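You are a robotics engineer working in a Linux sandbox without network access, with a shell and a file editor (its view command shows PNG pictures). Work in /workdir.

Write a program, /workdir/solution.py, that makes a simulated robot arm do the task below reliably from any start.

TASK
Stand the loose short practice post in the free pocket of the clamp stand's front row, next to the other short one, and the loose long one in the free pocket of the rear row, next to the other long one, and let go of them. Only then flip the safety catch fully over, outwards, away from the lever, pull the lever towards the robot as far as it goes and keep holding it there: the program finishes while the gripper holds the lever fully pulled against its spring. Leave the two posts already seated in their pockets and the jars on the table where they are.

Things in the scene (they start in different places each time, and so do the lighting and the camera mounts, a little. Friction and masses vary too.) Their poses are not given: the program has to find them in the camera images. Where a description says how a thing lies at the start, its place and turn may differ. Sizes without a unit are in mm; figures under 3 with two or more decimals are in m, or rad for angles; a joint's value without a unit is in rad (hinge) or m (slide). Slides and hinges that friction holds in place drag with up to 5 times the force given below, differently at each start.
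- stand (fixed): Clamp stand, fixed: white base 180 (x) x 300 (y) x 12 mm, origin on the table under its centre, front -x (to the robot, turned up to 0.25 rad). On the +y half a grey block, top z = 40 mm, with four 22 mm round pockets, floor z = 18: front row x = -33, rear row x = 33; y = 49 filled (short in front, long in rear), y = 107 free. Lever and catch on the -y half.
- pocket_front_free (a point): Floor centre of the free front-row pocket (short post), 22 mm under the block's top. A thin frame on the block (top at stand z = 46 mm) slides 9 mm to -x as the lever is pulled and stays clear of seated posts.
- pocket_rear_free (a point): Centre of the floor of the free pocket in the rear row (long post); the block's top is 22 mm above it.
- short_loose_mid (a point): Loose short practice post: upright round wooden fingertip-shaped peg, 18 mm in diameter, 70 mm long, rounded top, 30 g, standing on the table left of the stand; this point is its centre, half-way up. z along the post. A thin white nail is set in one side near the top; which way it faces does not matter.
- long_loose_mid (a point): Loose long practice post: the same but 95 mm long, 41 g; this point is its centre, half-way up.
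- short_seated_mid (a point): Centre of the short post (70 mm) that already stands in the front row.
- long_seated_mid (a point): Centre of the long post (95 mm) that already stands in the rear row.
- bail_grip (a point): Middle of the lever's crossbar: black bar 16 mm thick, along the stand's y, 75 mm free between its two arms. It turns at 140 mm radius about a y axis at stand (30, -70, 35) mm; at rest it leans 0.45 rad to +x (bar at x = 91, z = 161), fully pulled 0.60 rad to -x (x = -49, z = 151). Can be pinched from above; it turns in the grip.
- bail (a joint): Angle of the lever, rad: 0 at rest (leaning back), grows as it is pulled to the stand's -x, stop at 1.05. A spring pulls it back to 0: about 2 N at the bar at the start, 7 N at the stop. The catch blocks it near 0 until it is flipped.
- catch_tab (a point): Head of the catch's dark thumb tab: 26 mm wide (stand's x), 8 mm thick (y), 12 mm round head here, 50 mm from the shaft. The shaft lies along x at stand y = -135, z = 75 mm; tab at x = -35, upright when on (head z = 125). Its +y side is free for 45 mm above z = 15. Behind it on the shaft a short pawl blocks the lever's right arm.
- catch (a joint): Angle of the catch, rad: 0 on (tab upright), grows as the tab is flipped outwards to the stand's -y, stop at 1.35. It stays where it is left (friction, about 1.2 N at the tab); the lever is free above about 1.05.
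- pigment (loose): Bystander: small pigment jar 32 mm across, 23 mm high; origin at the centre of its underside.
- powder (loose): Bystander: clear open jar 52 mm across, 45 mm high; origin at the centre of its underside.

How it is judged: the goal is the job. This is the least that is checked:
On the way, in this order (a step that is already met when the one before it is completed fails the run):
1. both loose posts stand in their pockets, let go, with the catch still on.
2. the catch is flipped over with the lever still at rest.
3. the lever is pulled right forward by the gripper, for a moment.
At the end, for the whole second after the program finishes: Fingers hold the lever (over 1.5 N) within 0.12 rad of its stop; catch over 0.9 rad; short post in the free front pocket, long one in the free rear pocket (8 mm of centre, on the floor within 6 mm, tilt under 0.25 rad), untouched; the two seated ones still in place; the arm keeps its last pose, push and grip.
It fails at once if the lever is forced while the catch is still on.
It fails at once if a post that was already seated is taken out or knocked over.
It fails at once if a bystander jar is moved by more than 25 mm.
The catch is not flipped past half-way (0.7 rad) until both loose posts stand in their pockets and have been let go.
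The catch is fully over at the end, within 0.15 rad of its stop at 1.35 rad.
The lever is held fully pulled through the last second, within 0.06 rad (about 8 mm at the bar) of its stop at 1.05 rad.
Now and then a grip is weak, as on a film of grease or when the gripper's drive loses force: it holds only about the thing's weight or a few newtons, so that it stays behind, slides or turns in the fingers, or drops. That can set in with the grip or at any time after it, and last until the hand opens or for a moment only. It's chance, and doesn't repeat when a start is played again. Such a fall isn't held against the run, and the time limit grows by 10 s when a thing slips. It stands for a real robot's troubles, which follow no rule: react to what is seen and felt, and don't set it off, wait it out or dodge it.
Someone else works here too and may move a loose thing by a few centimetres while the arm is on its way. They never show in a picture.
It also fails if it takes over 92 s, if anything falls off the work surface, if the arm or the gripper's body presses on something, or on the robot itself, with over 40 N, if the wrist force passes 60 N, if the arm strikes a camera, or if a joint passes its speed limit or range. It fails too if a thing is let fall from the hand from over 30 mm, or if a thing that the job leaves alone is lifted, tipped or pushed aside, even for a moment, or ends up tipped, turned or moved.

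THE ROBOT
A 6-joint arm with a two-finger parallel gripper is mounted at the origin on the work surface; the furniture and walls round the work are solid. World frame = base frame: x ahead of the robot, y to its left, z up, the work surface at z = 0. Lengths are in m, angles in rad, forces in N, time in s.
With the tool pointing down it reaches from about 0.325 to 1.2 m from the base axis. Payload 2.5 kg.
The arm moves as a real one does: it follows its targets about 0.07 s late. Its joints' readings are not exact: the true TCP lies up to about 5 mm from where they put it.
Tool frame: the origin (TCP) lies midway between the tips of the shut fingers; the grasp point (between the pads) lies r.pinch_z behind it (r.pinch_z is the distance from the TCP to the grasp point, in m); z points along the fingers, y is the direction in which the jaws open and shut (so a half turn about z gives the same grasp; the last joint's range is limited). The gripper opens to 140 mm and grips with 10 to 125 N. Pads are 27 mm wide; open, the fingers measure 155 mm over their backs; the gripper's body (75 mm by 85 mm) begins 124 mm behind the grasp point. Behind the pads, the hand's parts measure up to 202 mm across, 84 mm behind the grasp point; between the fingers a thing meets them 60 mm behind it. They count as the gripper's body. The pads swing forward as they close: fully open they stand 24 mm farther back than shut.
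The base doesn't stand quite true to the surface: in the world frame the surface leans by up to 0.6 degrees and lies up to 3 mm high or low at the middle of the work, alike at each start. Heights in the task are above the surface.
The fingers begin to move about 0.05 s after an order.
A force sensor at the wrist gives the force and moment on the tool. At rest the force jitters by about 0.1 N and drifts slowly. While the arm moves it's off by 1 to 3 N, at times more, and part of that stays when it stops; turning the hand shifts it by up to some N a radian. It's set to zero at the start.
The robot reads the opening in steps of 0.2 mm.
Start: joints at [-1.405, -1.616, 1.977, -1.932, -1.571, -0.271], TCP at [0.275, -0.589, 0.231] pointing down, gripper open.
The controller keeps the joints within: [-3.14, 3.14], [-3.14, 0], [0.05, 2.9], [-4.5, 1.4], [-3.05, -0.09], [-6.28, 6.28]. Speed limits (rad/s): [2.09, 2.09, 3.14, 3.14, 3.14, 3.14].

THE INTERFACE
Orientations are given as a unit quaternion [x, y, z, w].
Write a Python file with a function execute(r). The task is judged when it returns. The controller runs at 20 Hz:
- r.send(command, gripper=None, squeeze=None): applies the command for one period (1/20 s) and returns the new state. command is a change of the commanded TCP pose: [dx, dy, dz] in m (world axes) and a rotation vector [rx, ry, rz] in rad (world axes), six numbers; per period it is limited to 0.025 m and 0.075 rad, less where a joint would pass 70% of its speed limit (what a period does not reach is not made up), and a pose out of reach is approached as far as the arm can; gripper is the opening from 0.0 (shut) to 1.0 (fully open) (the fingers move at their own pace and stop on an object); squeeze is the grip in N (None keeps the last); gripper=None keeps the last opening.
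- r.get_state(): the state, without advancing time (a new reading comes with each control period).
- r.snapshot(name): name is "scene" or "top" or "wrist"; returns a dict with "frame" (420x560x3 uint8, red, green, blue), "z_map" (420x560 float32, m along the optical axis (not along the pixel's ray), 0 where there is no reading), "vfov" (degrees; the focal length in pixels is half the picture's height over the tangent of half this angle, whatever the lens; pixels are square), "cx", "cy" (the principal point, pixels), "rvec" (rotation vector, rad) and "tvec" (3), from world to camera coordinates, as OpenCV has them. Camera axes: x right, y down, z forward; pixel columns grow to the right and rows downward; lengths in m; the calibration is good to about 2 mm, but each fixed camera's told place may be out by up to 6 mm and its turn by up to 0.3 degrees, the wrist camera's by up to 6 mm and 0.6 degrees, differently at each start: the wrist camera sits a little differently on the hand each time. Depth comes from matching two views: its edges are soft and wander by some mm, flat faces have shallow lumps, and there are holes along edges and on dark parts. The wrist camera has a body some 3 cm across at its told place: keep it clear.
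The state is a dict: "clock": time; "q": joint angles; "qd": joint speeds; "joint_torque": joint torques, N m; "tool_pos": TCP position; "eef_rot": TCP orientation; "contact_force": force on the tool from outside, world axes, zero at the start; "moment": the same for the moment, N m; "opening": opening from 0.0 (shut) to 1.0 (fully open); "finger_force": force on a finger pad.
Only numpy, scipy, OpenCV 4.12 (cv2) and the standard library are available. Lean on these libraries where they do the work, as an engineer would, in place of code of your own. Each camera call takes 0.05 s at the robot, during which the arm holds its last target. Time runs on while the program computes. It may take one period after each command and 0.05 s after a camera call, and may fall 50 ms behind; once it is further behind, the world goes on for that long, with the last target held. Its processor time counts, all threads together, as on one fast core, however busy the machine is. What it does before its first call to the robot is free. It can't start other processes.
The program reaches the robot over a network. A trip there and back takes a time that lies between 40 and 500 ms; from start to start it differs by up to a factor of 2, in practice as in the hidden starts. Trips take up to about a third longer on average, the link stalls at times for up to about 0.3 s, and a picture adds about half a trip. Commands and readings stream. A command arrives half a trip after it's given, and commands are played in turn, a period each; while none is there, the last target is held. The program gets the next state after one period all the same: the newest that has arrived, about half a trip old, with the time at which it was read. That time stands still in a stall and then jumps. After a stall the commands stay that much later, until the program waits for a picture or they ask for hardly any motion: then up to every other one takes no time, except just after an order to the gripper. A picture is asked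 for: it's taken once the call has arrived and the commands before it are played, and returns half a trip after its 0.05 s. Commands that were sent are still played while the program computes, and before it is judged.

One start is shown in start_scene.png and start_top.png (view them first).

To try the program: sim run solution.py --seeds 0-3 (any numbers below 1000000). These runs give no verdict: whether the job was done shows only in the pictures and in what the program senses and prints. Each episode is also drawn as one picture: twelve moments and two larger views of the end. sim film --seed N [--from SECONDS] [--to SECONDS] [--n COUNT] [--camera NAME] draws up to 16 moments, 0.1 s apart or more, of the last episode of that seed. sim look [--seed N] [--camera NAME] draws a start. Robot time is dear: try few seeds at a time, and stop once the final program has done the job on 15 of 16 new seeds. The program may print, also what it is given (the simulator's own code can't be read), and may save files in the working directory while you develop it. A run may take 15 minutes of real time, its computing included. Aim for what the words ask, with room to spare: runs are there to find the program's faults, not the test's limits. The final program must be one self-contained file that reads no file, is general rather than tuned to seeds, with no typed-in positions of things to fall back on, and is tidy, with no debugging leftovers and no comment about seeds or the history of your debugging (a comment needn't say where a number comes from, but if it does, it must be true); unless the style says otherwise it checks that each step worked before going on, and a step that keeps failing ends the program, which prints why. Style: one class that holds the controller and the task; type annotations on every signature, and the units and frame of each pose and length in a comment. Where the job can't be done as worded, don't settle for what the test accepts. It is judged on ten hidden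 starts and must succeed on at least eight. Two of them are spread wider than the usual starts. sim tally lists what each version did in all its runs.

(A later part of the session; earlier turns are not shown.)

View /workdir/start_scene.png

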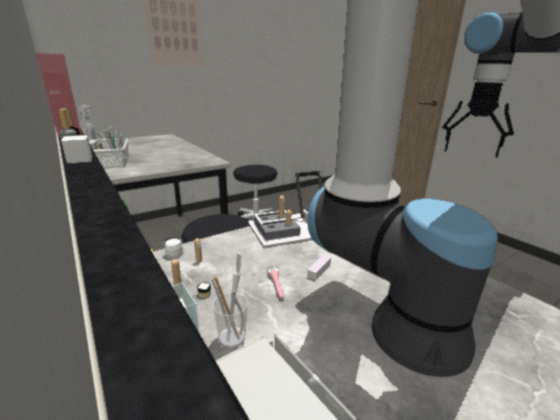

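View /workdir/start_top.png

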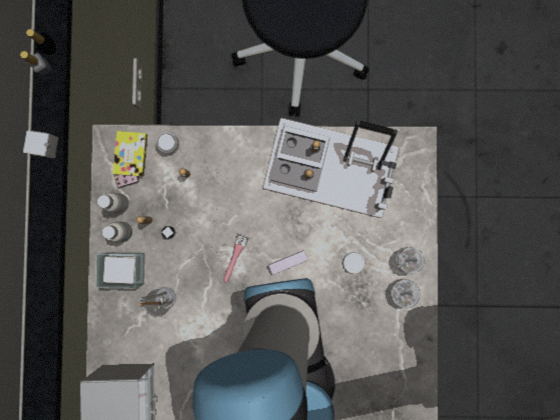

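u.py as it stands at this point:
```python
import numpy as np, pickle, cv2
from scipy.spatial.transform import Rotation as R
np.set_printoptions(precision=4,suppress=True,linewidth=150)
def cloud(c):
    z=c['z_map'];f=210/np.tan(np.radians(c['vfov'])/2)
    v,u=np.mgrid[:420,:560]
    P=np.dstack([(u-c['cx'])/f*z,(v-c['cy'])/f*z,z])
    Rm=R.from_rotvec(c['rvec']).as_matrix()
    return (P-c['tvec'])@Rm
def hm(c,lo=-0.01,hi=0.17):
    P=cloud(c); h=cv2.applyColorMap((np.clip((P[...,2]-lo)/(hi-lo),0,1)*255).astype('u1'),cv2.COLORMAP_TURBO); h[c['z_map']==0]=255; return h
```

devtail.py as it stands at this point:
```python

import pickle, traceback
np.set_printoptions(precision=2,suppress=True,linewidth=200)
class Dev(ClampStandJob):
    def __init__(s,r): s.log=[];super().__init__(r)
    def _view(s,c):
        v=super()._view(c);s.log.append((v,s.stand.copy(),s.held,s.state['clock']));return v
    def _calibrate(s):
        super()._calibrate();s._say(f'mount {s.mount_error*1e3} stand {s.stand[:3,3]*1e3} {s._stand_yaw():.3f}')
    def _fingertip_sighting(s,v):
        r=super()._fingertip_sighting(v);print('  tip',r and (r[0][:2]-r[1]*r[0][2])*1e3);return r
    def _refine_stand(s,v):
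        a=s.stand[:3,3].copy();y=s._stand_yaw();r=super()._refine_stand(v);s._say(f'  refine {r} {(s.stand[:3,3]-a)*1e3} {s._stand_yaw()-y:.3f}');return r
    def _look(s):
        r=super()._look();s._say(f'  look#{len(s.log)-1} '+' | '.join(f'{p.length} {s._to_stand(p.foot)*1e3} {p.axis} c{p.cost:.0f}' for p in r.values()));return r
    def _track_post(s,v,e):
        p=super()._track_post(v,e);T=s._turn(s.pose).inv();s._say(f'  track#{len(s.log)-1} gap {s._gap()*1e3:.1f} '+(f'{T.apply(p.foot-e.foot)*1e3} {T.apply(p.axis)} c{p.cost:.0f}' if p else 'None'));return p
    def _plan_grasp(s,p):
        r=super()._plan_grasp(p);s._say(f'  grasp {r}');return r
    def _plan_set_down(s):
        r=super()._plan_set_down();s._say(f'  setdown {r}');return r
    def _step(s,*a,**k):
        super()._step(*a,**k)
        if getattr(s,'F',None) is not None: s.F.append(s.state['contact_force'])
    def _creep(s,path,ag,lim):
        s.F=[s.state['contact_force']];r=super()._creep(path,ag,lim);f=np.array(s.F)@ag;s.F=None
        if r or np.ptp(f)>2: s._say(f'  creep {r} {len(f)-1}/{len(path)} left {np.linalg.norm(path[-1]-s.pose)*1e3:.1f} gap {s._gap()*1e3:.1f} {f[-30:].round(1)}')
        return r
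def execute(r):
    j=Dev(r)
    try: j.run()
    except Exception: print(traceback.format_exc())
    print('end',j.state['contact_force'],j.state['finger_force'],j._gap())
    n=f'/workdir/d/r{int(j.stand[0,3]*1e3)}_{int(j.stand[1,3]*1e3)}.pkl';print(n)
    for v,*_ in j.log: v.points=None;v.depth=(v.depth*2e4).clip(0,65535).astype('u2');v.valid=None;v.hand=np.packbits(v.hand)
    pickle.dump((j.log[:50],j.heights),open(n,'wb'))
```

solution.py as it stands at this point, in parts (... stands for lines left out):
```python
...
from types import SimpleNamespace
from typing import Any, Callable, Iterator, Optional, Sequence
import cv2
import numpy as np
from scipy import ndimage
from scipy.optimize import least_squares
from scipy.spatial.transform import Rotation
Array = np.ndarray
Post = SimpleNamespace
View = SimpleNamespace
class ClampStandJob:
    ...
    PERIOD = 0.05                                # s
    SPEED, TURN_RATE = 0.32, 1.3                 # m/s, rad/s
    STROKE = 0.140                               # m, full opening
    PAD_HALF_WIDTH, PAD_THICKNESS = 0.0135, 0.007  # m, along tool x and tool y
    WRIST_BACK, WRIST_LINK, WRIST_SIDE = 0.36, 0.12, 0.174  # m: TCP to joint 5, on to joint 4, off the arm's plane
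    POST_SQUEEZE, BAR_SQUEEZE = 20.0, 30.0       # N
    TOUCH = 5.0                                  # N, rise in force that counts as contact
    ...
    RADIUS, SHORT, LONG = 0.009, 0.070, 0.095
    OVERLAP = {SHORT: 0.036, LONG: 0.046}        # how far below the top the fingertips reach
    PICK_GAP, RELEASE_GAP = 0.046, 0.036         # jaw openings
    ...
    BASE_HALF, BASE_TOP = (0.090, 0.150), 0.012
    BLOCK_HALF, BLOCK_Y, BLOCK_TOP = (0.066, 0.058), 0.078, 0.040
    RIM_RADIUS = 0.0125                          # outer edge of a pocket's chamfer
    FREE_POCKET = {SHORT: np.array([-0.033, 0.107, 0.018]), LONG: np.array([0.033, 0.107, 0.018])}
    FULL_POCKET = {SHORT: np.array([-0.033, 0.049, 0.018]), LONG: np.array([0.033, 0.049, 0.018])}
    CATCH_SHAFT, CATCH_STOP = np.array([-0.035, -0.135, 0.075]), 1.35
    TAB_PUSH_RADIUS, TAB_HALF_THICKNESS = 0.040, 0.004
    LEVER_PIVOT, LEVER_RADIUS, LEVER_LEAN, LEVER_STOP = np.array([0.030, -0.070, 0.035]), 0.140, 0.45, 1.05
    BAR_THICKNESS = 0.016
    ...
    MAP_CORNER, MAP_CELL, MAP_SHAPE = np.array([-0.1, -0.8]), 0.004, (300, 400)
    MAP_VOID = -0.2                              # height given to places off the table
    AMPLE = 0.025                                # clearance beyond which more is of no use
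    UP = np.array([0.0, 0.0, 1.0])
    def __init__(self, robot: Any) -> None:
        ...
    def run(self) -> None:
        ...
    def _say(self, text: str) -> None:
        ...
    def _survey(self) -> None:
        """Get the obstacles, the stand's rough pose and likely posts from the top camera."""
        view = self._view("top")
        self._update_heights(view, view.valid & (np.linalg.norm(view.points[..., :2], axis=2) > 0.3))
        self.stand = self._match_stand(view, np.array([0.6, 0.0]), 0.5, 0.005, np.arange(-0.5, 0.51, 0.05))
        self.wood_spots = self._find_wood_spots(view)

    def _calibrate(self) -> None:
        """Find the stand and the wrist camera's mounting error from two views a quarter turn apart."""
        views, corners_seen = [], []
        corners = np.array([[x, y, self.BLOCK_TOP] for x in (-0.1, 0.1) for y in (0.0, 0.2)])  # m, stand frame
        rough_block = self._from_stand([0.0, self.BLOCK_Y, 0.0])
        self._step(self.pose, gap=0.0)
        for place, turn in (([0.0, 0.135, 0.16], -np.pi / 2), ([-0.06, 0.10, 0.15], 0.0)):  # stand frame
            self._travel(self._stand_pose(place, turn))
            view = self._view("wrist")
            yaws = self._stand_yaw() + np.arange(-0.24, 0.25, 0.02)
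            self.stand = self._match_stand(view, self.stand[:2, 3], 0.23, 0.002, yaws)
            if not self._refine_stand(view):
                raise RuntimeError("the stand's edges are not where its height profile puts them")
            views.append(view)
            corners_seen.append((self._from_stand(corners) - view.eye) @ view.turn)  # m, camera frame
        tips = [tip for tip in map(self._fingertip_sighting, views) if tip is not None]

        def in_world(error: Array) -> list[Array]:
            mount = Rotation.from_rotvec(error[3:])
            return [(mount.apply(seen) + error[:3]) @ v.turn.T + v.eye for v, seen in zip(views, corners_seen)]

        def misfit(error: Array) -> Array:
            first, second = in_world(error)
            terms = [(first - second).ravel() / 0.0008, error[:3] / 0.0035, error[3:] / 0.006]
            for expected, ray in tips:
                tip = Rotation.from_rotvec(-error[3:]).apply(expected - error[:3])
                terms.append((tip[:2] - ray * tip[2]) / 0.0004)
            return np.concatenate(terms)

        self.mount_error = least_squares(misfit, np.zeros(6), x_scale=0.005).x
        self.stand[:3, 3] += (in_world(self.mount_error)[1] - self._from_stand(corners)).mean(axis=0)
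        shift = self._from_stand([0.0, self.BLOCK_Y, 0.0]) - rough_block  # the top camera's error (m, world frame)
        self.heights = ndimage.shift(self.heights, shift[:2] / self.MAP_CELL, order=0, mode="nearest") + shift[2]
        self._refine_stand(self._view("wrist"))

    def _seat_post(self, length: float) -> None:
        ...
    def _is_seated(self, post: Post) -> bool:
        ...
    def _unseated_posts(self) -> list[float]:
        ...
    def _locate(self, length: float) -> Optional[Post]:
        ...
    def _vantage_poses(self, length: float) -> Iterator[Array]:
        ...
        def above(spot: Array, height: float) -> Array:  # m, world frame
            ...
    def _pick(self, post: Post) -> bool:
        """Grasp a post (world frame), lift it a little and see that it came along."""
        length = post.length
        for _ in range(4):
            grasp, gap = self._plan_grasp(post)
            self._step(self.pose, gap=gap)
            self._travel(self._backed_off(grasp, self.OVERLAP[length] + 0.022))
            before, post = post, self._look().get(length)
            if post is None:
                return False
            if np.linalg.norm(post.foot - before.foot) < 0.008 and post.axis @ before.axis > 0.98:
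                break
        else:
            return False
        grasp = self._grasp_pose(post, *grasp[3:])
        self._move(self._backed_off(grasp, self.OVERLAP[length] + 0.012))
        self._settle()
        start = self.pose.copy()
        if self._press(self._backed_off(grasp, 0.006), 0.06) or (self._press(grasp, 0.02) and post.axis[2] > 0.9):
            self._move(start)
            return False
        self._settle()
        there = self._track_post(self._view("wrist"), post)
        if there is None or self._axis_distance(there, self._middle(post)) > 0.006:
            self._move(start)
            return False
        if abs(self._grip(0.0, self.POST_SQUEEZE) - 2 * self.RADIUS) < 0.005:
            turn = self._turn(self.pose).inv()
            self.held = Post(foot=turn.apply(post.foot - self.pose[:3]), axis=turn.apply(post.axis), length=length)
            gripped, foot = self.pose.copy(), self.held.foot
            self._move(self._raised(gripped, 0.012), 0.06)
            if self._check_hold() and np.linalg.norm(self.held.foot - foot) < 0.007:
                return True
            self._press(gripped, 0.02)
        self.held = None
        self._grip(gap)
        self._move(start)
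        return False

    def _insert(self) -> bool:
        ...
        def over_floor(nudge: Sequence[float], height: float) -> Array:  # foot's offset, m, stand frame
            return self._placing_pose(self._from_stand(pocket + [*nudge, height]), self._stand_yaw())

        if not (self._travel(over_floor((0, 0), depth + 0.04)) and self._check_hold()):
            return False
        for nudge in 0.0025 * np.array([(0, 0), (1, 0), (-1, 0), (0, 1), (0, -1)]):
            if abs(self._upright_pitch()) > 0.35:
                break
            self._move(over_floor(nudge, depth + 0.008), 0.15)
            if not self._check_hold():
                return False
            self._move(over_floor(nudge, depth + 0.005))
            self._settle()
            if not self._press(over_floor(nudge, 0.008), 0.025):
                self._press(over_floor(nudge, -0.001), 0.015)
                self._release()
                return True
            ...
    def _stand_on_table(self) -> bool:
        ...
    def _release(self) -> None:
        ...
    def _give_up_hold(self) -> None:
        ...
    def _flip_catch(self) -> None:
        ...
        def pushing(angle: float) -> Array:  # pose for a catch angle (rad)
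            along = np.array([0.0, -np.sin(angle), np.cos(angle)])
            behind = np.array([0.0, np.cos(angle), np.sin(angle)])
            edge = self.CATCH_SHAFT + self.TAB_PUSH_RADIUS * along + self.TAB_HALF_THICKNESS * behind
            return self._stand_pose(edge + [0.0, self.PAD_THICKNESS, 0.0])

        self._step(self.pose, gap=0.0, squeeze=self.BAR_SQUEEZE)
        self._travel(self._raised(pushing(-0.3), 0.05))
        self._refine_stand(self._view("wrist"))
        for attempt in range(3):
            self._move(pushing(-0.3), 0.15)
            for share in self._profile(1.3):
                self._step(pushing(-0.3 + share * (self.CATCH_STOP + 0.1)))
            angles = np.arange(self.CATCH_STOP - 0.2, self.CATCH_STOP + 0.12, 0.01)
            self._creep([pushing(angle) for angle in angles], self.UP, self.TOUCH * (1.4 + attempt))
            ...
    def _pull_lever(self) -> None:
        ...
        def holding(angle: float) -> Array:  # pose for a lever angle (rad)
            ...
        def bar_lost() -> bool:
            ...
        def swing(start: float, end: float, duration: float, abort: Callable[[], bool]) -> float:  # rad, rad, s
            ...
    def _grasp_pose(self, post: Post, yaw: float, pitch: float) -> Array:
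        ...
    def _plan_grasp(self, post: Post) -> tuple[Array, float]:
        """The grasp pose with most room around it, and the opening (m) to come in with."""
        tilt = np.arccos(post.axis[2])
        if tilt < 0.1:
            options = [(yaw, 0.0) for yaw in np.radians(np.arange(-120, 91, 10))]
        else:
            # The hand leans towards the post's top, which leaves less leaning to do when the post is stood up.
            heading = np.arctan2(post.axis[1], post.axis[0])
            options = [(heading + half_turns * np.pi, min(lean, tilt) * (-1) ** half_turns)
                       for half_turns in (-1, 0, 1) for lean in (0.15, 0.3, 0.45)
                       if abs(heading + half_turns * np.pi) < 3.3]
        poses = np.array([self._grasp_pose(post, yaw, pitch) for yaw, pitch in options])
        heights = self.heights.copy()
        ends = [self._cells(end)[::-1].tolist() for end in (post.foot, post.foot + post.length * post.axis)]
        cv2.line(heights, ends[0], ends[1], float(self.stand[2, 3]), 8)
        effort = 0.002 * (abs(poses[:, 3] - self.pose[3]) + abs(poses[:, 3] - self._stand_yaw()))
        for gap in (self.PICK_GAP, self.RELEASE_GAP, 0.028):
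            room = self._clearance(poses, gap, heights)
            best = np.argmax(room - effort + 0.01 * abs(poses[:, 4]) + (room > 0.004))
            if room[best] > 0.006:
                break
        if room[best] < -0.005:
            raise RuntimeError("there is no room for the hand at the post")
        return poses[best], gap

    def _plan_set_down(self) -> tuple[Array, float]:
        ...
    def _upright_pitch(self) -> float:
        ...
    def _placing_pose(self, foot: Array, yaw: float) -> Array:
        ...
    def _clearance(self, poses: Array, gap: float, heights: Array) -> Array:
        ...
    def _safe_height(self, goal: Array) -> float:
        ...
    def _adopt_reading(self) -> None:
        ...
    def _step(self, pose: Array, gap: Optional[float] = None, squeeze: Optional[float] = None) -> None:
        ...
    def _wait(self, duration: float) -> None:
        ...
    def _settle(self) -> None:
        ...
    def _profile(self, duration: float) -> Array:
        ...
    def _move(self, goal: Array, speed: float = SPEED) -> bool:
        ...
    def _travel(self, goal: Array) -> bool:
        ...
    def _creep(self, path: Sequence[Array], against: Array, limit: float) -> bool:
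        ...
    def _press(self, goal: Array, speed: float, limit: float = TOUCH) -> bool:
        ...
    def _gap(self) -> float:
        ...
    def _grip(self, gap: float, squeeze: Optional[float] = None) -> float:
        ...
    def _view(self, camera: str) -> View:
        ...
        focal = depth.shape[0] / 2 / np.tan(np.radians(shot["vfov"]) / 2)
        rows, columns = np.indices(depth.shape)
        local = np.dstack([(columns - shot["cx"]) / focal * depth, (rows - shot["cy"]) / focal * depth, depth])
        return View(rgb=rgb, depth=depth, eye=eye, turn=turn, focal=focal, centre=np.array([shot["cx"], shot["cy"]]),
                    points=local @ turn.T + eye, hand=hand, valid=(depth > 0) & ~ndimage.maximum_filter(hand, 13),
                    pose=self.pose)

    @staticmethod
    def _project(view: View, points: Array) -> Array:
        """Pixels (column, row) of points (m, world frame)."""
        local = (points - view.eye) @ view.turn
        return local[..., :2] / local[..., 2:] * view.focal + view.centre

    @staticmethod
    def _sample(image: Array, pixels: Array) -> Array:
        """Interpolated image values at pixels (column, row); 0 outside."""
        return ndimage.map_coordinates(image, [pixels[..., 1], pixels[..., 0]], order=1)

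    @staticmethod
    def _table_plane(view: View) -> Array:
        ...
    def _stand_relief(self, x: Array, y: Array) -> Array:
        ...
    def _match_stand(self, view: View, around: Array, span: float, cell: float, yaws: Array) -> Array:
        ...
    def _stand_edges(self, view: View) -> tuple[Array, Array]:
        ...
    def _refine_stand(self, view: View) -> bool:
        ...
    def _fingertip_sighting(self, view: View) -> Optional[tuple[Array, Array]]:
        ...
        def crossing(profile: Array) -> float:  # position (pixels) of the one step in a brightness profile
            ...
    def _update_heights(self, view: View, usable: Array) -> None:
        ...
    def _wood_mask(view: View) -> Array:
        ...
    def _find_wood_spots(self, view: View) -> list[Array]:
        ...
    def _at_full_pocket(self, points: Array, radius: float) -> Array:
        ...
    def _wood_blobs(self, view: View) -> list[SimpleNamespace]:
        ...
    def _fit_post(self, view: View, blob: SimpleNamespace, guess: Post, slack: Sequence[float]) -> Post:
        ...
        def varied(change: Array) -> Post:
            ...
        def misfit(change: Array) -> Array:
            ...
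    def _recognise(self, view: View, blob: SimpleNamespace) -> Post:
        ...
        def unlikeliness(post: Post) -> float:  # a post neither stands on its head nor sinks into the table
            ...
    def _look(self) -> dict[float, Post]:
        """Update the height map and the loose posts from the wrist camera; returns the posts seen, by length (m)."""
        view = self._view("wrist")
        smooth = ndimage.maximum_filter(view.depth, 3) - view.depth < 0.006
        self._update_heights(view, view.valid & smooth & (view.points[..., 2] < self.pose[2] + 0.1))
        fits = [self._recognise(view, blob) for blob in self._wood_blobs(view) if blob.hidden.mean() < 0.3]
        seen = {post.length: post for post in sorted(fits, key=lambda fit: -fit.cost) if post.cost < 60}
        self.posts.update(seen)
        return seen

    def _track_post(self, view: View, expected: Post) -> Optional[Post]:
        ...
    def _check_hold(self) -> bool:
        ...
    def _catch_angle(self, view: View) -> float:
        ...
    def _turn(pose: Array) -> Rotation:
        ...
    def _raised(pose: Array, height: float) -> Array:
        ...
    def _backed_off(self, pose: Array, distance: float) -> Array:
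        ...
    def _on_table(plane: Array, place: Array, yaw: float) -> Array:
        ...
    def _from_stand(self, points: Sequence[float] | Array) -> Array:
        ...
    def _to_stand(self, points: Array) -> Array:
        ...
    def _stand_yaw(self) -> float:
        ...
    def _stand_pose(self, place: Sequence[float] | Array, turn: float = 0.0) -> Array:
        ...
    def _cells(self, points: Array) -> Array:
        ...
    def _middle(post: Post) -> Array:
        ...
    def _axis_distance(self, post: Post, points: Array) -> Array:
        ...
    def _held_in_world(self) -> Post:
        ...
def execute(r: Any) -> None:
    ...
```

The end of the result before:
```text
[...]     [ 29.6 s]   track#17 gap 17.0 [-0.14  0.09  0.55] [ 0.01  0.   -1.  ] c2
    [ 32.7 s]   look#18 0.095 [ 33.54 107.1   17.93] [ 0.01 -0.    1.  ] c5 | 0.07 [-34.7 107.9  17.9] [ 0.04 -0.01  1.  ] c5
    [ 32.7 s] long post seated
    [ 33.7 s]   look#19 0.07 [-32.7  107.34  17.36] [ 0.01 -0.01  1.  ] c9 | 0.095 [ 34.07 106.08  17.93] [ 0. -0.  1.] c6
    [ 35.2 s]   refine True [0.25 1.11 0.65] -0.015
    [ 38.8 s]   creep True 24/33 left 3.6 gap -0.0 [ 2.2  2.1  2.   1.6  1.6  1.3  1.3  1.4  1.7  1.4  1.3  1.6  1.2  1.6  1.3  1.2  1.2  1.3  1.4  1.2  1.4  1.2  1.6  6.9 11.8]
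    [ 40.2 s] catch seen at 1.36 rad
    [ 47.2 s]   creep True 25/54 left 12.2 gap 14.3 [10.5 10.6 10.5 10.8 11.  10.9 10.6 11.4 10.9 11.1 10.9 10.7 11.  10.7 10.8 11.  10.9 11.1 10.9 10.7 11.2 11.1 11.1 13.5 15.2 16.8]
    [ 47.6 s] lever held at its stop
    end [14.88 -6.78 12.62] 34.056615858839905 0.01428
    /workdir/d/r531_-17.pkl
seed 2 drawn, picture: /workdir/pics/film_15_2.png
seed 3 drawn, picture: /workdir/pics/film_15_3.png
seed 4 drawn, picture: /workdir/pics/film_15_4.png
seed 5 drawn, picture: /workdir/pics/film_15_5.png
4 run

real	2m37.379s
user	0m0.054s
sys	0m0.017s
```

```bash
cd /workdir; cat > ld.py <<'E'
from u import *
import glob,sys,time
from types import SimpleNamespace as N
from scipy import ndimage
from solution import ClampStandJob as J
def load(f):
    log,H=pickle.load(open(f,'rb'));j=J.__new__(J);j.heights=H;j.posts={};j.held=None
    for v,*_ in log:
        v.depth=v.depth.astype('f4')/2e4;v.hand=np.unpackbits(v.hand).reshape(420,560)>0;v.valid=(v.depth>0)&~ndimage.maximum_filter(v.hand,13)
        r,c=np.indices((420,560));v.points=np.dstack([(c-v.centre[0])/v.focal*v.depth,(r-v.centre[1])/v.focal*v.depth,v.depth])@v.turn.T+v.eye
    return j,log
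E
cat > t3.py <<'E'
from ld import *
j,log=load('d/r531_-17.pkl');ims=[]
for i in (1,3,20):
    v,j.stand,*_=log[i]
    if i==1:j.stand=log[2][1]
    j._refine_stand(v);print(j._stand_yaw());im=cv2.resize(v.rgb[...,::-1],None,fx=1.5,fy=1.5)
    for p in j._project(v,j._from_stand(j._stand_edges(v)[0])): cv2.circle(im,tuple(((p*1.5+.25)*8).astype(int).tolist()),6,(0,0,255),-1,cv2.LINE_AA,3)
    ims.append(im)
H=cv2.applyColorMap((np.clip((j.heights[50:208,140:350][::-1,::-1]+.02)/.2,0,1)*255).astype('u1'),cv2.COLORMAP_TURBO);ims.append(cv2.resize(H,(840,630),interpolation=0))
cv2.imwrite('pics/a.png',np.vstack([np.hstack(ims[:2]),np.hstack(ims[2:])]))
E
python3 t3.py
```

View /workdir/pics/a.png

```text
-0.1158201689059283
-0.10123311701719118
-0.11581248557323524
```

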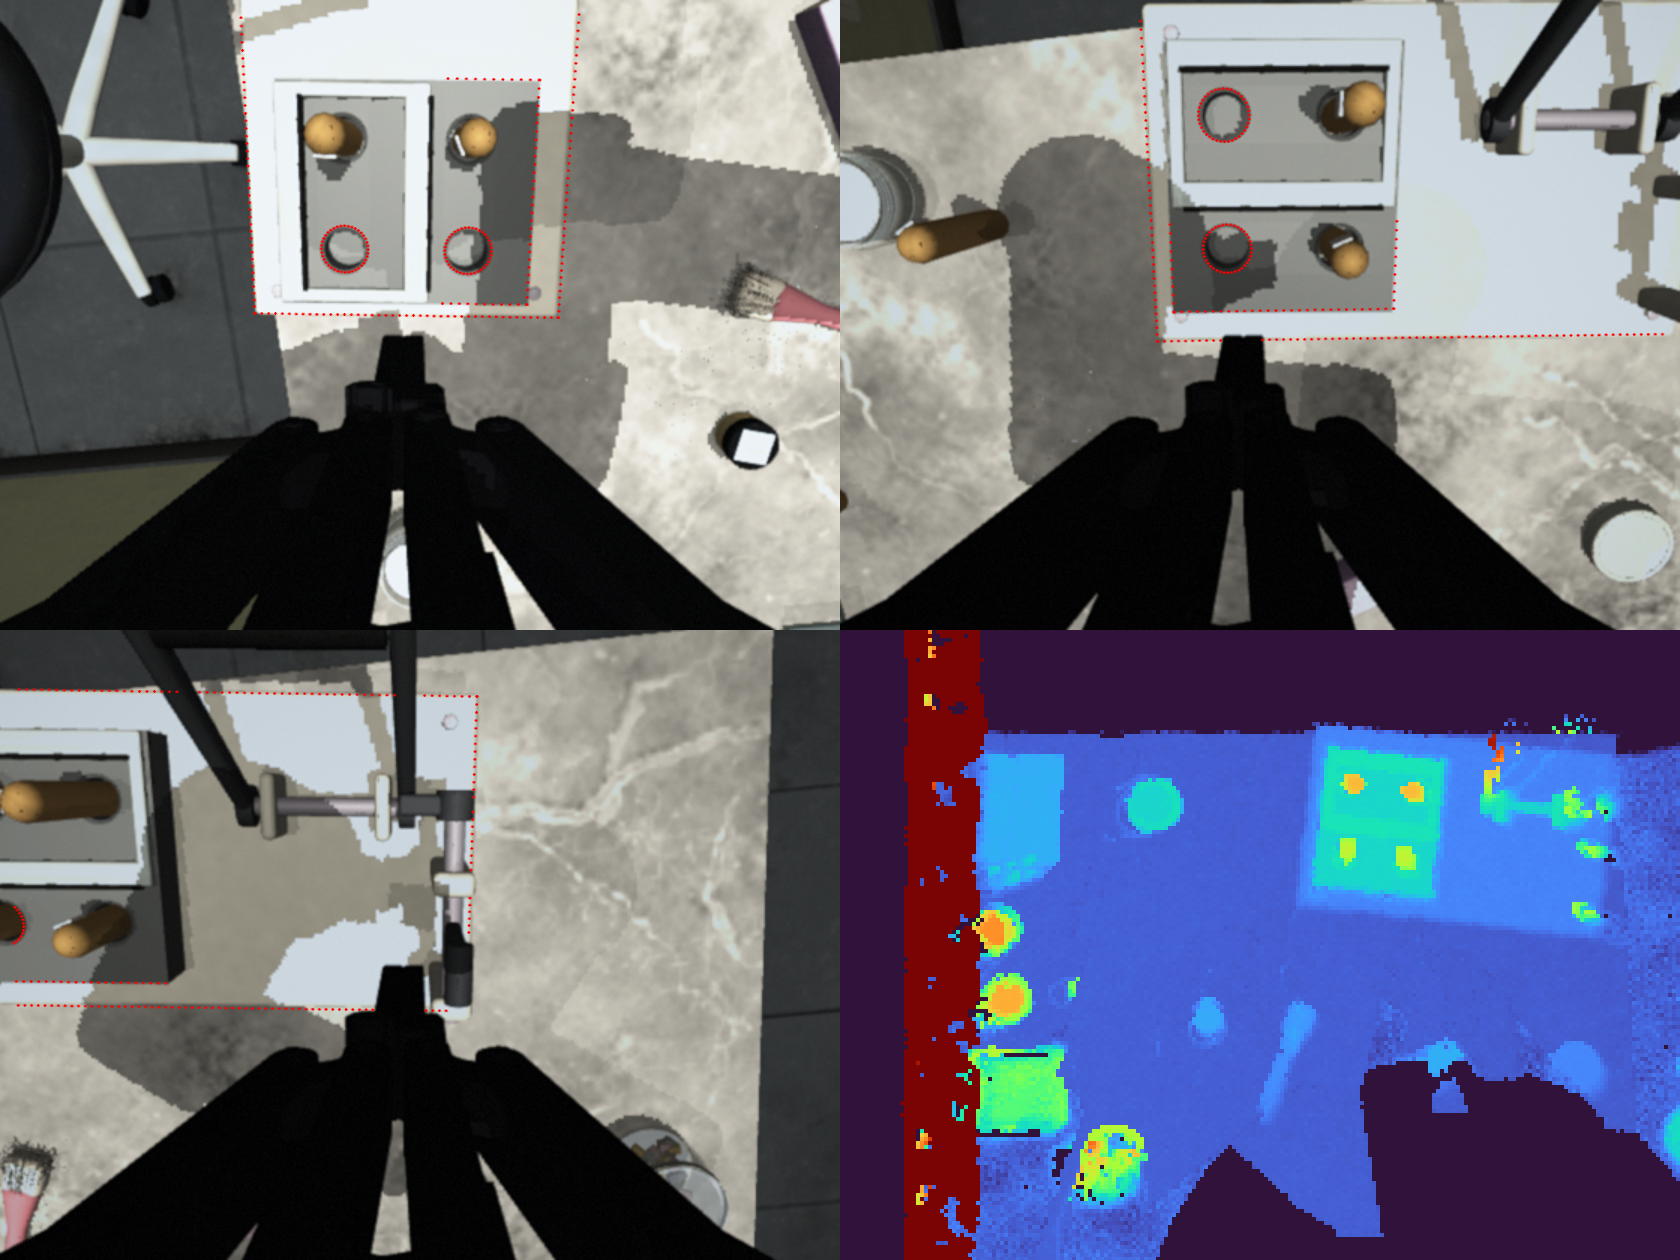

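```bash
cd /workdir; cat > ed.py <<'E'
class F:
    def __init__(s,n): s.n=n;s.s=open(n).read()
    def __call__(s,a,b):
        assert s.s.count(a)==1,(s.s.count(a),a)
        s.s=s.s.replace(a,b);open(s.n,'w').write(s.s)
E
python3 - <<'E'
from ed import F
rep=F('solution.py')
rep("([-0.06, 0.10, 0.15], 0.0)","([-0.045, 0.09, 0.17], 0.0)")
rep("""        self.wood_spots = self._find_wood_spots(view)

""","""        self.wood_spots = self._find_wood_spots(view)
        self._mark_mechanism()

""")
rep("""view.points[..., 2] < self.pose[2] + 0.1))
""","""view.points[..., 2] < self.pose[2] + 0.1))
        self._mark_mechanism()
""")
rep("""    @staticmethod
    def _wood_mask""","""    def _mark_mechanism(self) -> None:
        \"\"\"Enter the resting lever and the upright catch in the height map; their dark parts give poor depth.\"\"\"
        for xs, ys, top in (((0.03, 0.10), (-0.12, -0.02), 0.169), ((-0.05, -0.02), (-0.142, -0.128), 0.131)):
            corners = self._from_stand([[x, y, top] for x in xs for y in ys])  # m, from the stand frame
            cv2.fillConvexPoly(self.heights, self._cells(corners)[[0, 1, 3, 2], ::-1].astype(np.int32), corners[0, 2])

    def _heights_without(self, post: Post) -> Array:
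        \"\"\"A copy of the height map with a post (world frame) cut down to the level of what it rests on.\"\"\"
        ends = np.array([post.foot, post.foot + post.length * post.axis])
        cover = cv2.line(np.zeros(self.MAP_SHAPE, np.uint8), *self._cells(ends)[:, ::-1].tolist(), 1, 8)
        return np.where(cover, np.minimum(self.heights, ends[:, 2].min() - self.RADIUS * np.hypot(*post.axis[:2])),
                        self.heights)

    @staticmethod
    def _wood_mask""")
rep("""        heights = self.heights.copy()
        ends = [self._cells(end)[::-1].tolist() for end in (post.foot, post.foot + post.length * post.axis)]
        cv2.line(heights, ends[0], ends[1], float(self.stand[2, 3]), 8)
""","""        heights = self._heights_without(post)
""")
rep("""< 0.007:
                return True""","""< 0.007:
                self.heights = self._heights_without(post)
                return True""")
rep("""            if not self._press(over_floor(nudge, 0.008), 0.025):
                self._press(over_floor(nudge, -0.001), 0.015)
""","""            if not self._press(over_floor(nudge, depth - 0.004), 0.012):
                if not self._press(over_floor(nudge, 0.006), 0.025):
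                    self._press(over_floor(nudge, 0.0015), 0.01)
""")
rep("self.CATCH_STOP + 0.1)))","self.CATCH_STOP + 0.2)))")
rep("np.arange(self.CATCH_STOP - 0.2, self.CATCH_STOP + 0.12, 0.01)","np.arange(self.CATCH_STOP - 0.1, self.CATCH_STOP + 0.15, 0.005)")
rep("self.TOUCH * (1.4 + attempt)","self.TOUCH * (1 + attempt)")
rep=F('devtail.py')
rep("""        super()._step(*a,**k)
""","""        super()._step(*a,**k)
        f=np.linalg.norm(s.state['contact_force'])
        if f>12:
            t=int(s.state['clock']);s.pk=getattr(s,'pk',{});s.pk[t]=max(s.pk.get(t,0),int(f))
""")
rep("print('end',","print('end',getattr(j,'pk',0),")
rep("np.ptp(f)>2","np.ptp(f)>3.5");rep("f[-30:]","f[-8:]")
E
cat > inject.py <<'E'

Dev0=Dev
class Dev(Dev0):
    done=False;armed=False
    def _insert(s):
        rng=np.random.default_rng(int(abs(s.stand[1,3])*1e6))
        if not s.done and (rng.random()<.5 or s.held.length>.08):
            s.done=s.armed=True;s.p0=s.pose[:2].copy();s.dd=rng.uniform(.003,.05)
        return super()._insert()
    def _step(s,pose,gap=None,squeeze=None):
        if s.armed is True and np.linalg.norm(pose[:2]-s.p0)>s.dd: s.armed=4;gap=.024;s._say('INJECT DROP')
        elif s.armed and s.armed is not True:
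            s.armed-=1
            if s.armed==0: gap=0.
        super()._step(pose,gap,squeeze)
E
cat solution.py devtail.py inject.py > drop.py; time sim run drop.py --seeds 6-9 | grep -v 'tip \['
```

```text
seed 6: ran (46.34 s, 1.25 s of it while the program computed)
  peaks (forces smoothed over 0.04 s; joint_speed as a share of its limit): {'wrist_N': 5.17, 'joint_speed': 0.7}
  printed:
    [  3.3 s]   refine True [-0.66 -0.97 -0.01] 0.006
    [  5.4 s]   refine True [-0.15  0.02  0.  ] 0.002
    [  5.8 s]   refine True [ 0.05 -0.03  0.09] 0.000
    [  5.8 s] mount [-2.5  -1.88  3.2   2.72  1.36  0.21] stand [497.38 -60.12   0.63] -0.062
    [  7.0 s]   look#4 0.095 [-114.87  230.43   -0.48] [ 0. -0.  1.] c17
    [  8.3 s]   look#5 0.07 [ 29.26 310.32  -0.48] [ 0. -0.  1.] c14
    [  8.3 s]   grasp (array([0.55, 0.25, 0.04, 0.  , 0.  ]), 0.046)
    [  9.2 s]   look#6 0.07 [ 29.69 310.21  -0.14] [ 0. -0.  1.] c9
    [ 10.9 s]   track#7 gap 46.0 [-0.39  0.22  0.63] [ 0.02  0.   -1.  ] c4
    [ 12.0 s]   track#8 gap 17.5 [0.06 0.15 0.35] [ 0.01 -0.   -1.  ] c5
    [ 14.3 s]   track#9 gap 17.5 [-0.1   0.15  0.57] [ 0.01  0.   -1.  ] c2
    [ 15.1 s]   track#10 gap 17.5 [-0.28  0.18  0.77] [ 0.01 -0.   -1.  ] c4
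    [ 18.8 s]   look#11 0.07 [-33.8  107.28  17.9 ] [ 0.02 -0.01  1.  ] c7
    [ 18.8 s] short post seated
    [ 20.0 s]   look#12 0.095 [-114.75  230.5    -0.49] [ 0. -0.  1.] c15 | 0.07 [-33.22 105.58  17.65] [0.01 0.02 1.  ] c9
    [ 20.0 s]   grasp (array([0.4 , 0.18, 0.05, 0.  , 0.  ]), 0.046)
    [ 21.0 s]   look#13 0.095 [-114.47  230.29   -0.34] [ 0. -0.  1.] c11 | 0.07 [-32.98 104.89  17.78] [0.01 0.03 1.  ] c5
    [ 22.9 s]   track#14 gap 46.0 [-0.07  0.05  0.15] [ 0.01  0.01 -1.  ] c3
    [ 24.0 s]   track#15 gap 17.8 [-0.56  0.13 12.26] [ 0.01  0.   -1.  ] c3
    [ 25.3 s] long post not picked up
    [ 25.6 s]   look#16 0.095 [-114.64  230.3    -0.05] [ 0. -0.  1.] c10 | 0.07 [-32.8  104.65  17.89] [0.   0.03 1.  ] c5
    [ 25.6 s]   grasp (array([0.4 , 0.18, 0.05, 0.  , 0.  ]), 0.046)
    [ 26.2 s]   look#17 0.095 [-114.89  230.26   -0.29] [ 0. -0.  1.] c10 | 0.07 [-32.96 105.28  17.81] [0.01 0.02 1.  ] c4
    [ 28.0 s]   track#18 gap 46.0 [-0.17  0.21  0.14] [ 0.01  0.   -1.  ] c4
    [ 29.1 s]   track#19 gap 17.0 [-0.07  0.32  0.36] [ 0.01 -0.   -1.  ] c3
    [ 30.1 s] INJECT DROP
    [ 30.7 s] long post lost on the way
    [ 31.3 s]   look#20 0.095 [-44.5  201.51   7.91] [ 1.   -0.03  0.01] c10 | 0.07 [-34.54 107.14  17.84] [ 0.03 -0.    1.  ] c6
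    [ 31.3 s]   grasp (array([ 0.52,  0.14,  0.01, -0.03,  0.45]), 0.028)
    [ 33.4 s]   look#21 0.095 [-44.78 201.32   7.98] [ 1.   -0.04  0.02] c8
    [ 35.3 s]   track#22 gap 28.1 [-0.07  0.12 -0.32] [ 0.9   0.   -0.44] c5
    [ 36.3 s]   track#23 gap 16.3 [ 0.27  0.05 -0.14] [ 0.9   0.   -0.45] c4
    [ 36.3 s]   setdown (array([0.48, 0.26, 0.  ]), np.float64(0.0))
    [ 42.2 s]   track#24 gap 16.3 [ 0.19  0.04 -0.33] [ 0.9  -0.   -0.44] c5
    Traceback (most recent call last):
      File "/workdir/drop.py", line 983, in execute
        try: j.run()
             ~~~~~^^
      File "/workdir/drop.py", line 80, in run
        self._seat_post(length)
        ~~~~~~~~~~~~~~~^^^^^^^^
      File "/workdir/drop.py", line 147, in _seat_post
        elif not (self._insert() if abs(self._upright_pitch()) < 0.35 else self._stand_on_table()):
                                                                           ~~~~~~~~~~~~~~~~~~~~^^
      File "/workdir/drop.py", line 263, in _stand_on_table
        self._settle()
        ~~~~~~~~~~~~^^
      File "/workdir/drop.py", line 490, in _settle
        raise RuntimeError("the arm does not reach its target")
    RuntimeError: the arm does not reach its target
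    
    end 0 [-0.74 -0.1  -1.11] 20.547283329069614 0.016295999999999998
    /workdir/d/r497_-60.pkl
seed 7: ran (70.08 s, 1.58 s of it while the program computed)
  peaks (forces smoothed over 0.04 s; joint_speed as a share of its limit): {'wrist_N': 19.52, 'joint_speed': 0.45}
  printed:
    [  3.3 s]   refine True [-1.65 -0.49  0.  ] -0.004
    [  5.4 s]   refine True [-2.66 -0.03  0.02] -0.008
    [  5.7 s]   refine True [ 0.28  0.01 -0.15] -0.002
    [  5.7 s] mount [ 1.31 -0.86 -0.1   5.41 -1.79 -0.44] stand [521.62  -9.56   1.38] -0.135
    [  6.9 s]   look#4 0.07 [-12.3  221.23  -0.13] [ 0. -0.  1.] c11 | 0.095 [-58.12 331.74  -0.14] [ 0. -0.  1.] c9
    [  6.9 s]   grasp (array([0.54, 0.21, 0.04, 0.7 , 0.  ]), 0.046)
    [  8.4 s]   look#5 0.07 [-11.85 221.45  -0.01] [ 0. -0.  1.] c7 | 0.095 [-57.57 331.72   0.  ] [ 0. -0.  1.] c7
    [ 10.1 s]   track#6 gap 46.0 [-0.42  0.24  0.15] [ 0.01  0.   -1.  ] c3
    [ 11.3 s]   track#7 gap 16.6 [-0.22  0.26 -0.14] [ 0.01  0.   -1.  ] c3
    [ 13.7 s]   track#8 gap 16.6 [-0.32  0.22  0.16] [ 0.01  0.   -1.  ] c2
    [ 14.6 s]   track#9 gap 16.6 [-0.38  0.29  0.26] [ 0.01 -0.   -1.  ] c3
    [ 18.1 s]   look#10 0.07 [-32.35 106.95  17.84] [-0.01 -0.    1.  ] c5
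    [ 18.1 s] short post seated
    [ 19.6 s]   look#11 0.095 [-57.83 331.27   0.  ] [ 0. -0.  1.] c7
    [ 19.6 s]   grasp (array([0.51, 0.33, 0.05, 0.  , 0.  ]), 0.046)
    [ 20.4 s]   look#12 0.095 [-57.51 331.3   -0.15] [ 0. -0.  1.] c6
    [ 22.3 s]   track#13 gap 46.0 [ 0.06  0.04 -0.45] [ 0.01  0.   -1.  ] c2
    [ 23.5 s]   track#14 gap 17.0 [ 0.13  0.19 -0.32] [ 0.01 -0.   -1.  ] c3
    [ 24.5 s] INJECT DROP
    [ 25.2 s] long post lost on the way
    [ 25.8 s]   look#15 0.095 [-27.09 256.32   8.47] [ 0.26 -0.97 -0.  ] c16 | 0.07 [-33.42 106.82  17.85] [-0.  0.  1.] c4
    [ 25.8 s]   grasp (array([ 0.54,  0.19,  0.01, -1.31,  0.3 ]), 0.046)
    [ 28.1 s]   look#16 0.095 [-26.33 256.59   8.24] [ 0.26 -0.97  0.  ] c10 | 0.07 [-33.81 107.49  18.03] [ 0.01 -0.02  1.  ] c3
    [ 30.1 s]   track#17 gap 46.0 [ 0.58 -0.15 -0.1 ] [ 0.95 -0.   -0.31] c7
    [ 31.3 s]   track#18 gap 16.3 [ 0.35  0.5  -0.01] [ 0.95 -0.   -0.3 ] c4
    [ 31.3 s]   setdown (array([0.56, 0.18, 0.  ]), np.float64(-2.6179938779914944))
    [ 35.9 s]   track#19 gap 16.3 [0.05 0.42 0.11] [ 0.95 -0.   -0.3 ] c5
    [ 37.2 s]   creep True 13/24 left 6.4 gap 16.3 [-0.8 -0.8 -0.8 -0.6 -0.8 -1.1 -1.   4.1]
    [ 38.5 s]   look#20 0.095 [ 12.66 193.45   1.06] [ 0. -0.  1.] c8
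    [ 38.5 s]   grasp (array([0.56, 0.18, 0.05, 0.7 , 0.  ]), 0.046)
    [ 43.6 s]   look#21 0.095 [ 14.21 193.93  -0.13] [ 0. -0.  1.] c6 | 0.07 [-33.62 106.38  18.02] [ 0.01 -0.    1.  ] c4
    [ 45.6 s]   track#22 gap 46.0 [-0.19  0.2  -0.25] [ 0.01  0.   -1.  ] c4
    [ 46.9 s]   track#23 gap 17.0 [-0.03  0.26 -0.24] [ 0.01  0.   -1.  ] c3
    [ 49.4 s]   track#24 gap 17.0 [-0.1   0.28 -0.11] [ 0.01 -0.   -1.  ] c3
    [ 50.3 s]   track#25 gap 17.0 [-0.08  0.25 -0.31] [ 0.01 -0.   -1.  ] c2
    [ 53.7 s]   look#26 0.07 [-34.7  106.98  17.94] [ 0.02 -0.    1.  ] c7 | 0.095 [ 33.06 106.8   17.93] [ 0. -0.  1.] c3
    [ 53.7 s] long post seated
    [ 54.7 s]   look#27 0.095 [ 32.98 106.67  18.  ] [ 0. -0.  1.] c6 | 0.07 [-33.9  107.04  18.01] [ 0.01 -0.01  1.  ] c6
    [ 56.2 s]   refine True [-0.04  1.77  0.11] 0.002
    [ 59.8 s]   creep True 26/50 left 4.8 gap -0.0 [ 6.1  5.9  6.3  6.5  6.1  6.6  9.2 11.7]
    [ 61.3 s] catch seen at 1.35 rad
    [ 68.3 s]   creep True 25/54 left 12.2 gap 14.3 [10.1 10.2 10.2 10.1 10.4 12.6 14.6 16.2]
    [ 68.7 s] lever held at its stop
    end {37: 14, 59: 17, 65: 15, 66: 12, 68: 19} [15.12  1.41 11.87] 34.204450249671936 0.01428
    /workdir/d/r521_-7.pkl
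seed 8: ran (70.53 s, 1.47 s of it while the program computed)
  peaks (forces smoothed over 0.04 s; joint_speed as a share of its limit): {'wrist_N': 19.49, 'joint_speed': 0.51}; upsets: ['short_loose was moved 16 mm at 6.6 s']
  printed:
    [  3.3 s]   refine True [ 1.14 -0.7  -0.01] 0.013
    [  5.4 s]   refine True [-0.4  1.1 -0. ] -0.008
    [  5.7 s]   refine True [ 0.37  0.17 -0.55] 0.002
    [  5.7 s] mount [ 2.05 -2.2   2.5   1.83 -5.21 -3.43] stand [494.25 -53.18   2.52] 0.136
    [  7.1 s]   look#4 0.07 [ -8.16 325.38  -1.09] [ 0. -0.  1.] c15 | 0.095 [  8.32 387.13  -0.95] [ 0. -0.  1.] c13
    [  7.1 s]   grasp (array([0.44, 0.27, 0.04, 0.87, 0.  ]), 0.046)
    [  8.8 s]   look#5 0.07 [ -7.91 325.37  -1.56] [ 0. -0.  1.] c17 | 0.095 [  8.8  387.07  -1.87] [ 0. -0.  1.] c14
    [ 10.5 s]   track#6 gap 46.0 [-0.59  0.04  1.04] [ 0.02  0.01 -1.  ] c5
    [ 11.8 s]   track#7 gap 16.6 [-0.5   0.05  1.08] [ 0.01 -0.   -1.  ] c3
    [ 14.1 s]   track#8 gap 16.6 [-0.71  0.02  1.35] [ 0.01 -0.   -1.  ] c4
    [ 14.9 s]   track#9 gap 16.6 [-0.67 -0.01  1.09] [ 0.01 -0.   -1.  ] c4
    [ 18.2 s]   look#10 0.07 [-34.69 107.18  17.05] [ 0.04 -0.    1.  ] c9
    [ 18.2 s] short post seated
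    [ 19.9 s]   look#11 0.095 [  7.98 387.95  -0.98] [ 0. -0.  1.] c12
    [ 19.9 s]   grasp (array([0.45, 0.33, 0.05, 0.  , 0.  ]), 0.046)
    [ 20.7 s]   look#12 0.095 [  8.17 387.83  -1.41] [ 0. -0.  1.] c14
    [ 22.6 s]   track#13 gap 46.0 [-0.32  0.    1.14] [ 0.01  0.   -1.  ] c5
    [ 23.8 s]   track#14 gap 16.8 [-0.35  0.1   1.03] [ 0.01  0.   -1.  ] c4
    [ 24.6 s] INJECT DROP
    [ 25.3 s] long post lost on the way
    [ 25.9 s]   look#15 0.07 [-35.65 108.61  16.84] [0.02 0.   1.  ] c11
    [ 26.7 s]   look#16 0.07 [-36.89 106.84  17.33] [0.04 0.04 1.  ] c12
    [ 27.7 s]   look#17 0.095 [-37.75 336.52   8.54] [ 0.07 -1.   -0.  ] c28 | 0.07 [-36.58 105.79  17.67] [0.02 0.05 1.  ] c7
    [ 27.7 s]   grasp (array([ 0.42,  0.22,  0.01, -1.5 ,  0.45]), 0.046)
    [ 30.3 s]   look#18 0.07 [-105.85  367.05  -34.01] [ 0.05 -0.76  0.65] c52 | 0.095 [-36.43 336.08   5.74] [ 0.07 -1.    0.03] c9
    [ 32.3 s]   track#19 gap 46.0 [0.03 0.06 0.33] [ 0.89  0.   -0.45] c7
    [ 33.5 s]   track#20 gap 16.1 [ 0.02 -0.01  0.48] [ 0.89  0.   -0.45] c6
    [ 33.5 s]   setdown (array([0.42, 0.18, 0.  ]), np.float64(-2.6179938779914944))
    [ 37.8 s]   track#21 gap 16.1 [ 0.22 -0.07  0.23] [ 0.89  0.   -0.45] c7
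    [ 39.3 s]   creep True 17/24 left 4.1 gap 16.1 [0.4 0.3 0.5 0.1 0.3 0.2 0.1 8.3]
    [ 40.7 s]   look#22 0.07 [-35.21 107.04  18.01] [0.01 0.   1.  ] c5 | 0.095 [-41.61 240.74  -0.2 ] [0.03 0.02 1.  ] c5
    [ 40.7 s]   grasp (array([0.42, 0.18, 0.05, 0.35, 0.  ]), 0.046)
    [ 45.0 s]   look#23 0.095 [-40.02 242.43  -1.27] [ 0. -0.  1.] c14 | 0.07 [-35.53 107.55  16.18] [0.02 0.01 1.  ] c13
    [ 46.9 s]   track#24 gap 46.0 [-0.32  0.2   1.01] [ 0.01  0.01 -1.  ] c5
    [ 48.1 s]   track#25 gap 17.0 [-0.41  0.01  1.39] [ 0.01  0.   -1.  ] c3
    [ 50.4 s]   track#26 gap 17.0 [-0.4  -0.05  1.07] [ 0.01  0.01 -1.  ] c2
    [ 51.1 s]   track#27 gap 17.0 [-0.5   0.04  0.86] [ 0.01  0.01 -1.  ] c2
    [ 54.4 s]   look#28 0.07 [-34.06 107.56  16.72] [0.02 0.01 1.  ] c13 | 0.095 [ 31.78 107.26  17.14] [ 0.02 -0.    1.  ] c8
    [ 54.4 s] long post seated
    [ 55.4 s]   look#29 0.07 [-34.16 107.19  16.71] [ 0.02 -0.01  1.  ] c14 | 0.095 [ 32.7  106.12  16.96] [ 0. -0.  1.] c11
    [ 56.8 s]   refine True [1.05 1.75 0.2 ] -0.002
    [ 60.7 s]   creep True 32/50 left 3.6 gap 0.0 [4.9 4.6 4.7 4.8 4.7 4.8 7.3 9.8]
    [ 61.9 s] catch seen at 1.38 rad
    [ 68.8 s]   creep True 23/54 left 13.0 gap 14.3 [ 9.8  9.8 10.   9.3  9.6 11.9 13.7 15.6]
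    [ 69.2 s] lever held at its stop
    end {39: 18, 60: 12, 66: 14, 67: 12, 68: 19, 69: 19} [13.67 -1.17 13.33] 33.688756866176846 0.01428
    /workdir/d/r495_-51.pkl
seed 9: stopped at 18.51 s: the force at the wrist passed 60 N (18.51 s, 0.6 s of it while the program computed)
  peaks (forces smoothed over 0.04 s; joint_speed as a share of its limit): {'wrist_N': 61.91, 'joint_speed': 0.45}; upsets: ['short_loose was moved 22 mm at 8.2 s']
  printed:
    [  3.1 s]   refine True [-0.3  -0.95  0.  ] 0.002
    [  5.2 s]   refine True [-0.7  -0.64 -0.  ] 0.006
      tip None
    [  5.4 s]   refine True [-0.43  0.03 -0.22] 0.000
    [  5.4 s] mount [-2.79 -7.23 17.77 -7.52 -2.5  -0.35] stand [534.16 -76.9  -16.03] 0.138
    [  6.7 s]   look#4 
    [  8.6 s]   look#5 0.07 [-133.84  303.45    0.  ] [ 0. -0.  1.] c8
    [  8.6 s]   grasp (array([0.36, 0.21, 0.02, 0.17, 0.  ]), 0.046)
    [ 10.2 s]   look#6 0.07 [-133.13  302.85   -0.54] [ 0. -0.  1.] c10
    [ 11.8 s]   track#7 gap 46.0 [-0.53  0.03  1.11] [ 0.02  0.   -1.  ] c4
    [ 13.0 s]   track#8 gap 17.0 [-0.34 -0.03  0.55] [ 0.02  0.   -1.  ] c4
    [ 15.9 s]   track#9 gap 17.0 [-0.32 -0.11  0.7 ] [ 0.02  0.01 -1.  ] c3
    [ 16.7 s]   track#10 gap 17.0 [-0.62 -0.17  1.05] [ 0.02  0.   -1.  ] c3
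    [ 18.4 s]   creep True 3/10 left 3.2 gap 17.0 [-0.  -0.  -0.3 39.2]
seed 6 drawn, picture: /workdir/pics/film_19_6.png
seed 7 drawn, picture: /workdir/pics/film_19_7.png
seed 8 drawn, picture: /workdir/pics/film_19_8.png
seed 9 drawn, picture: /workdir/pics/film_19_9.png
4 run

real	3m36.194s
user	0m0.061s
sys	0m0.032s
```

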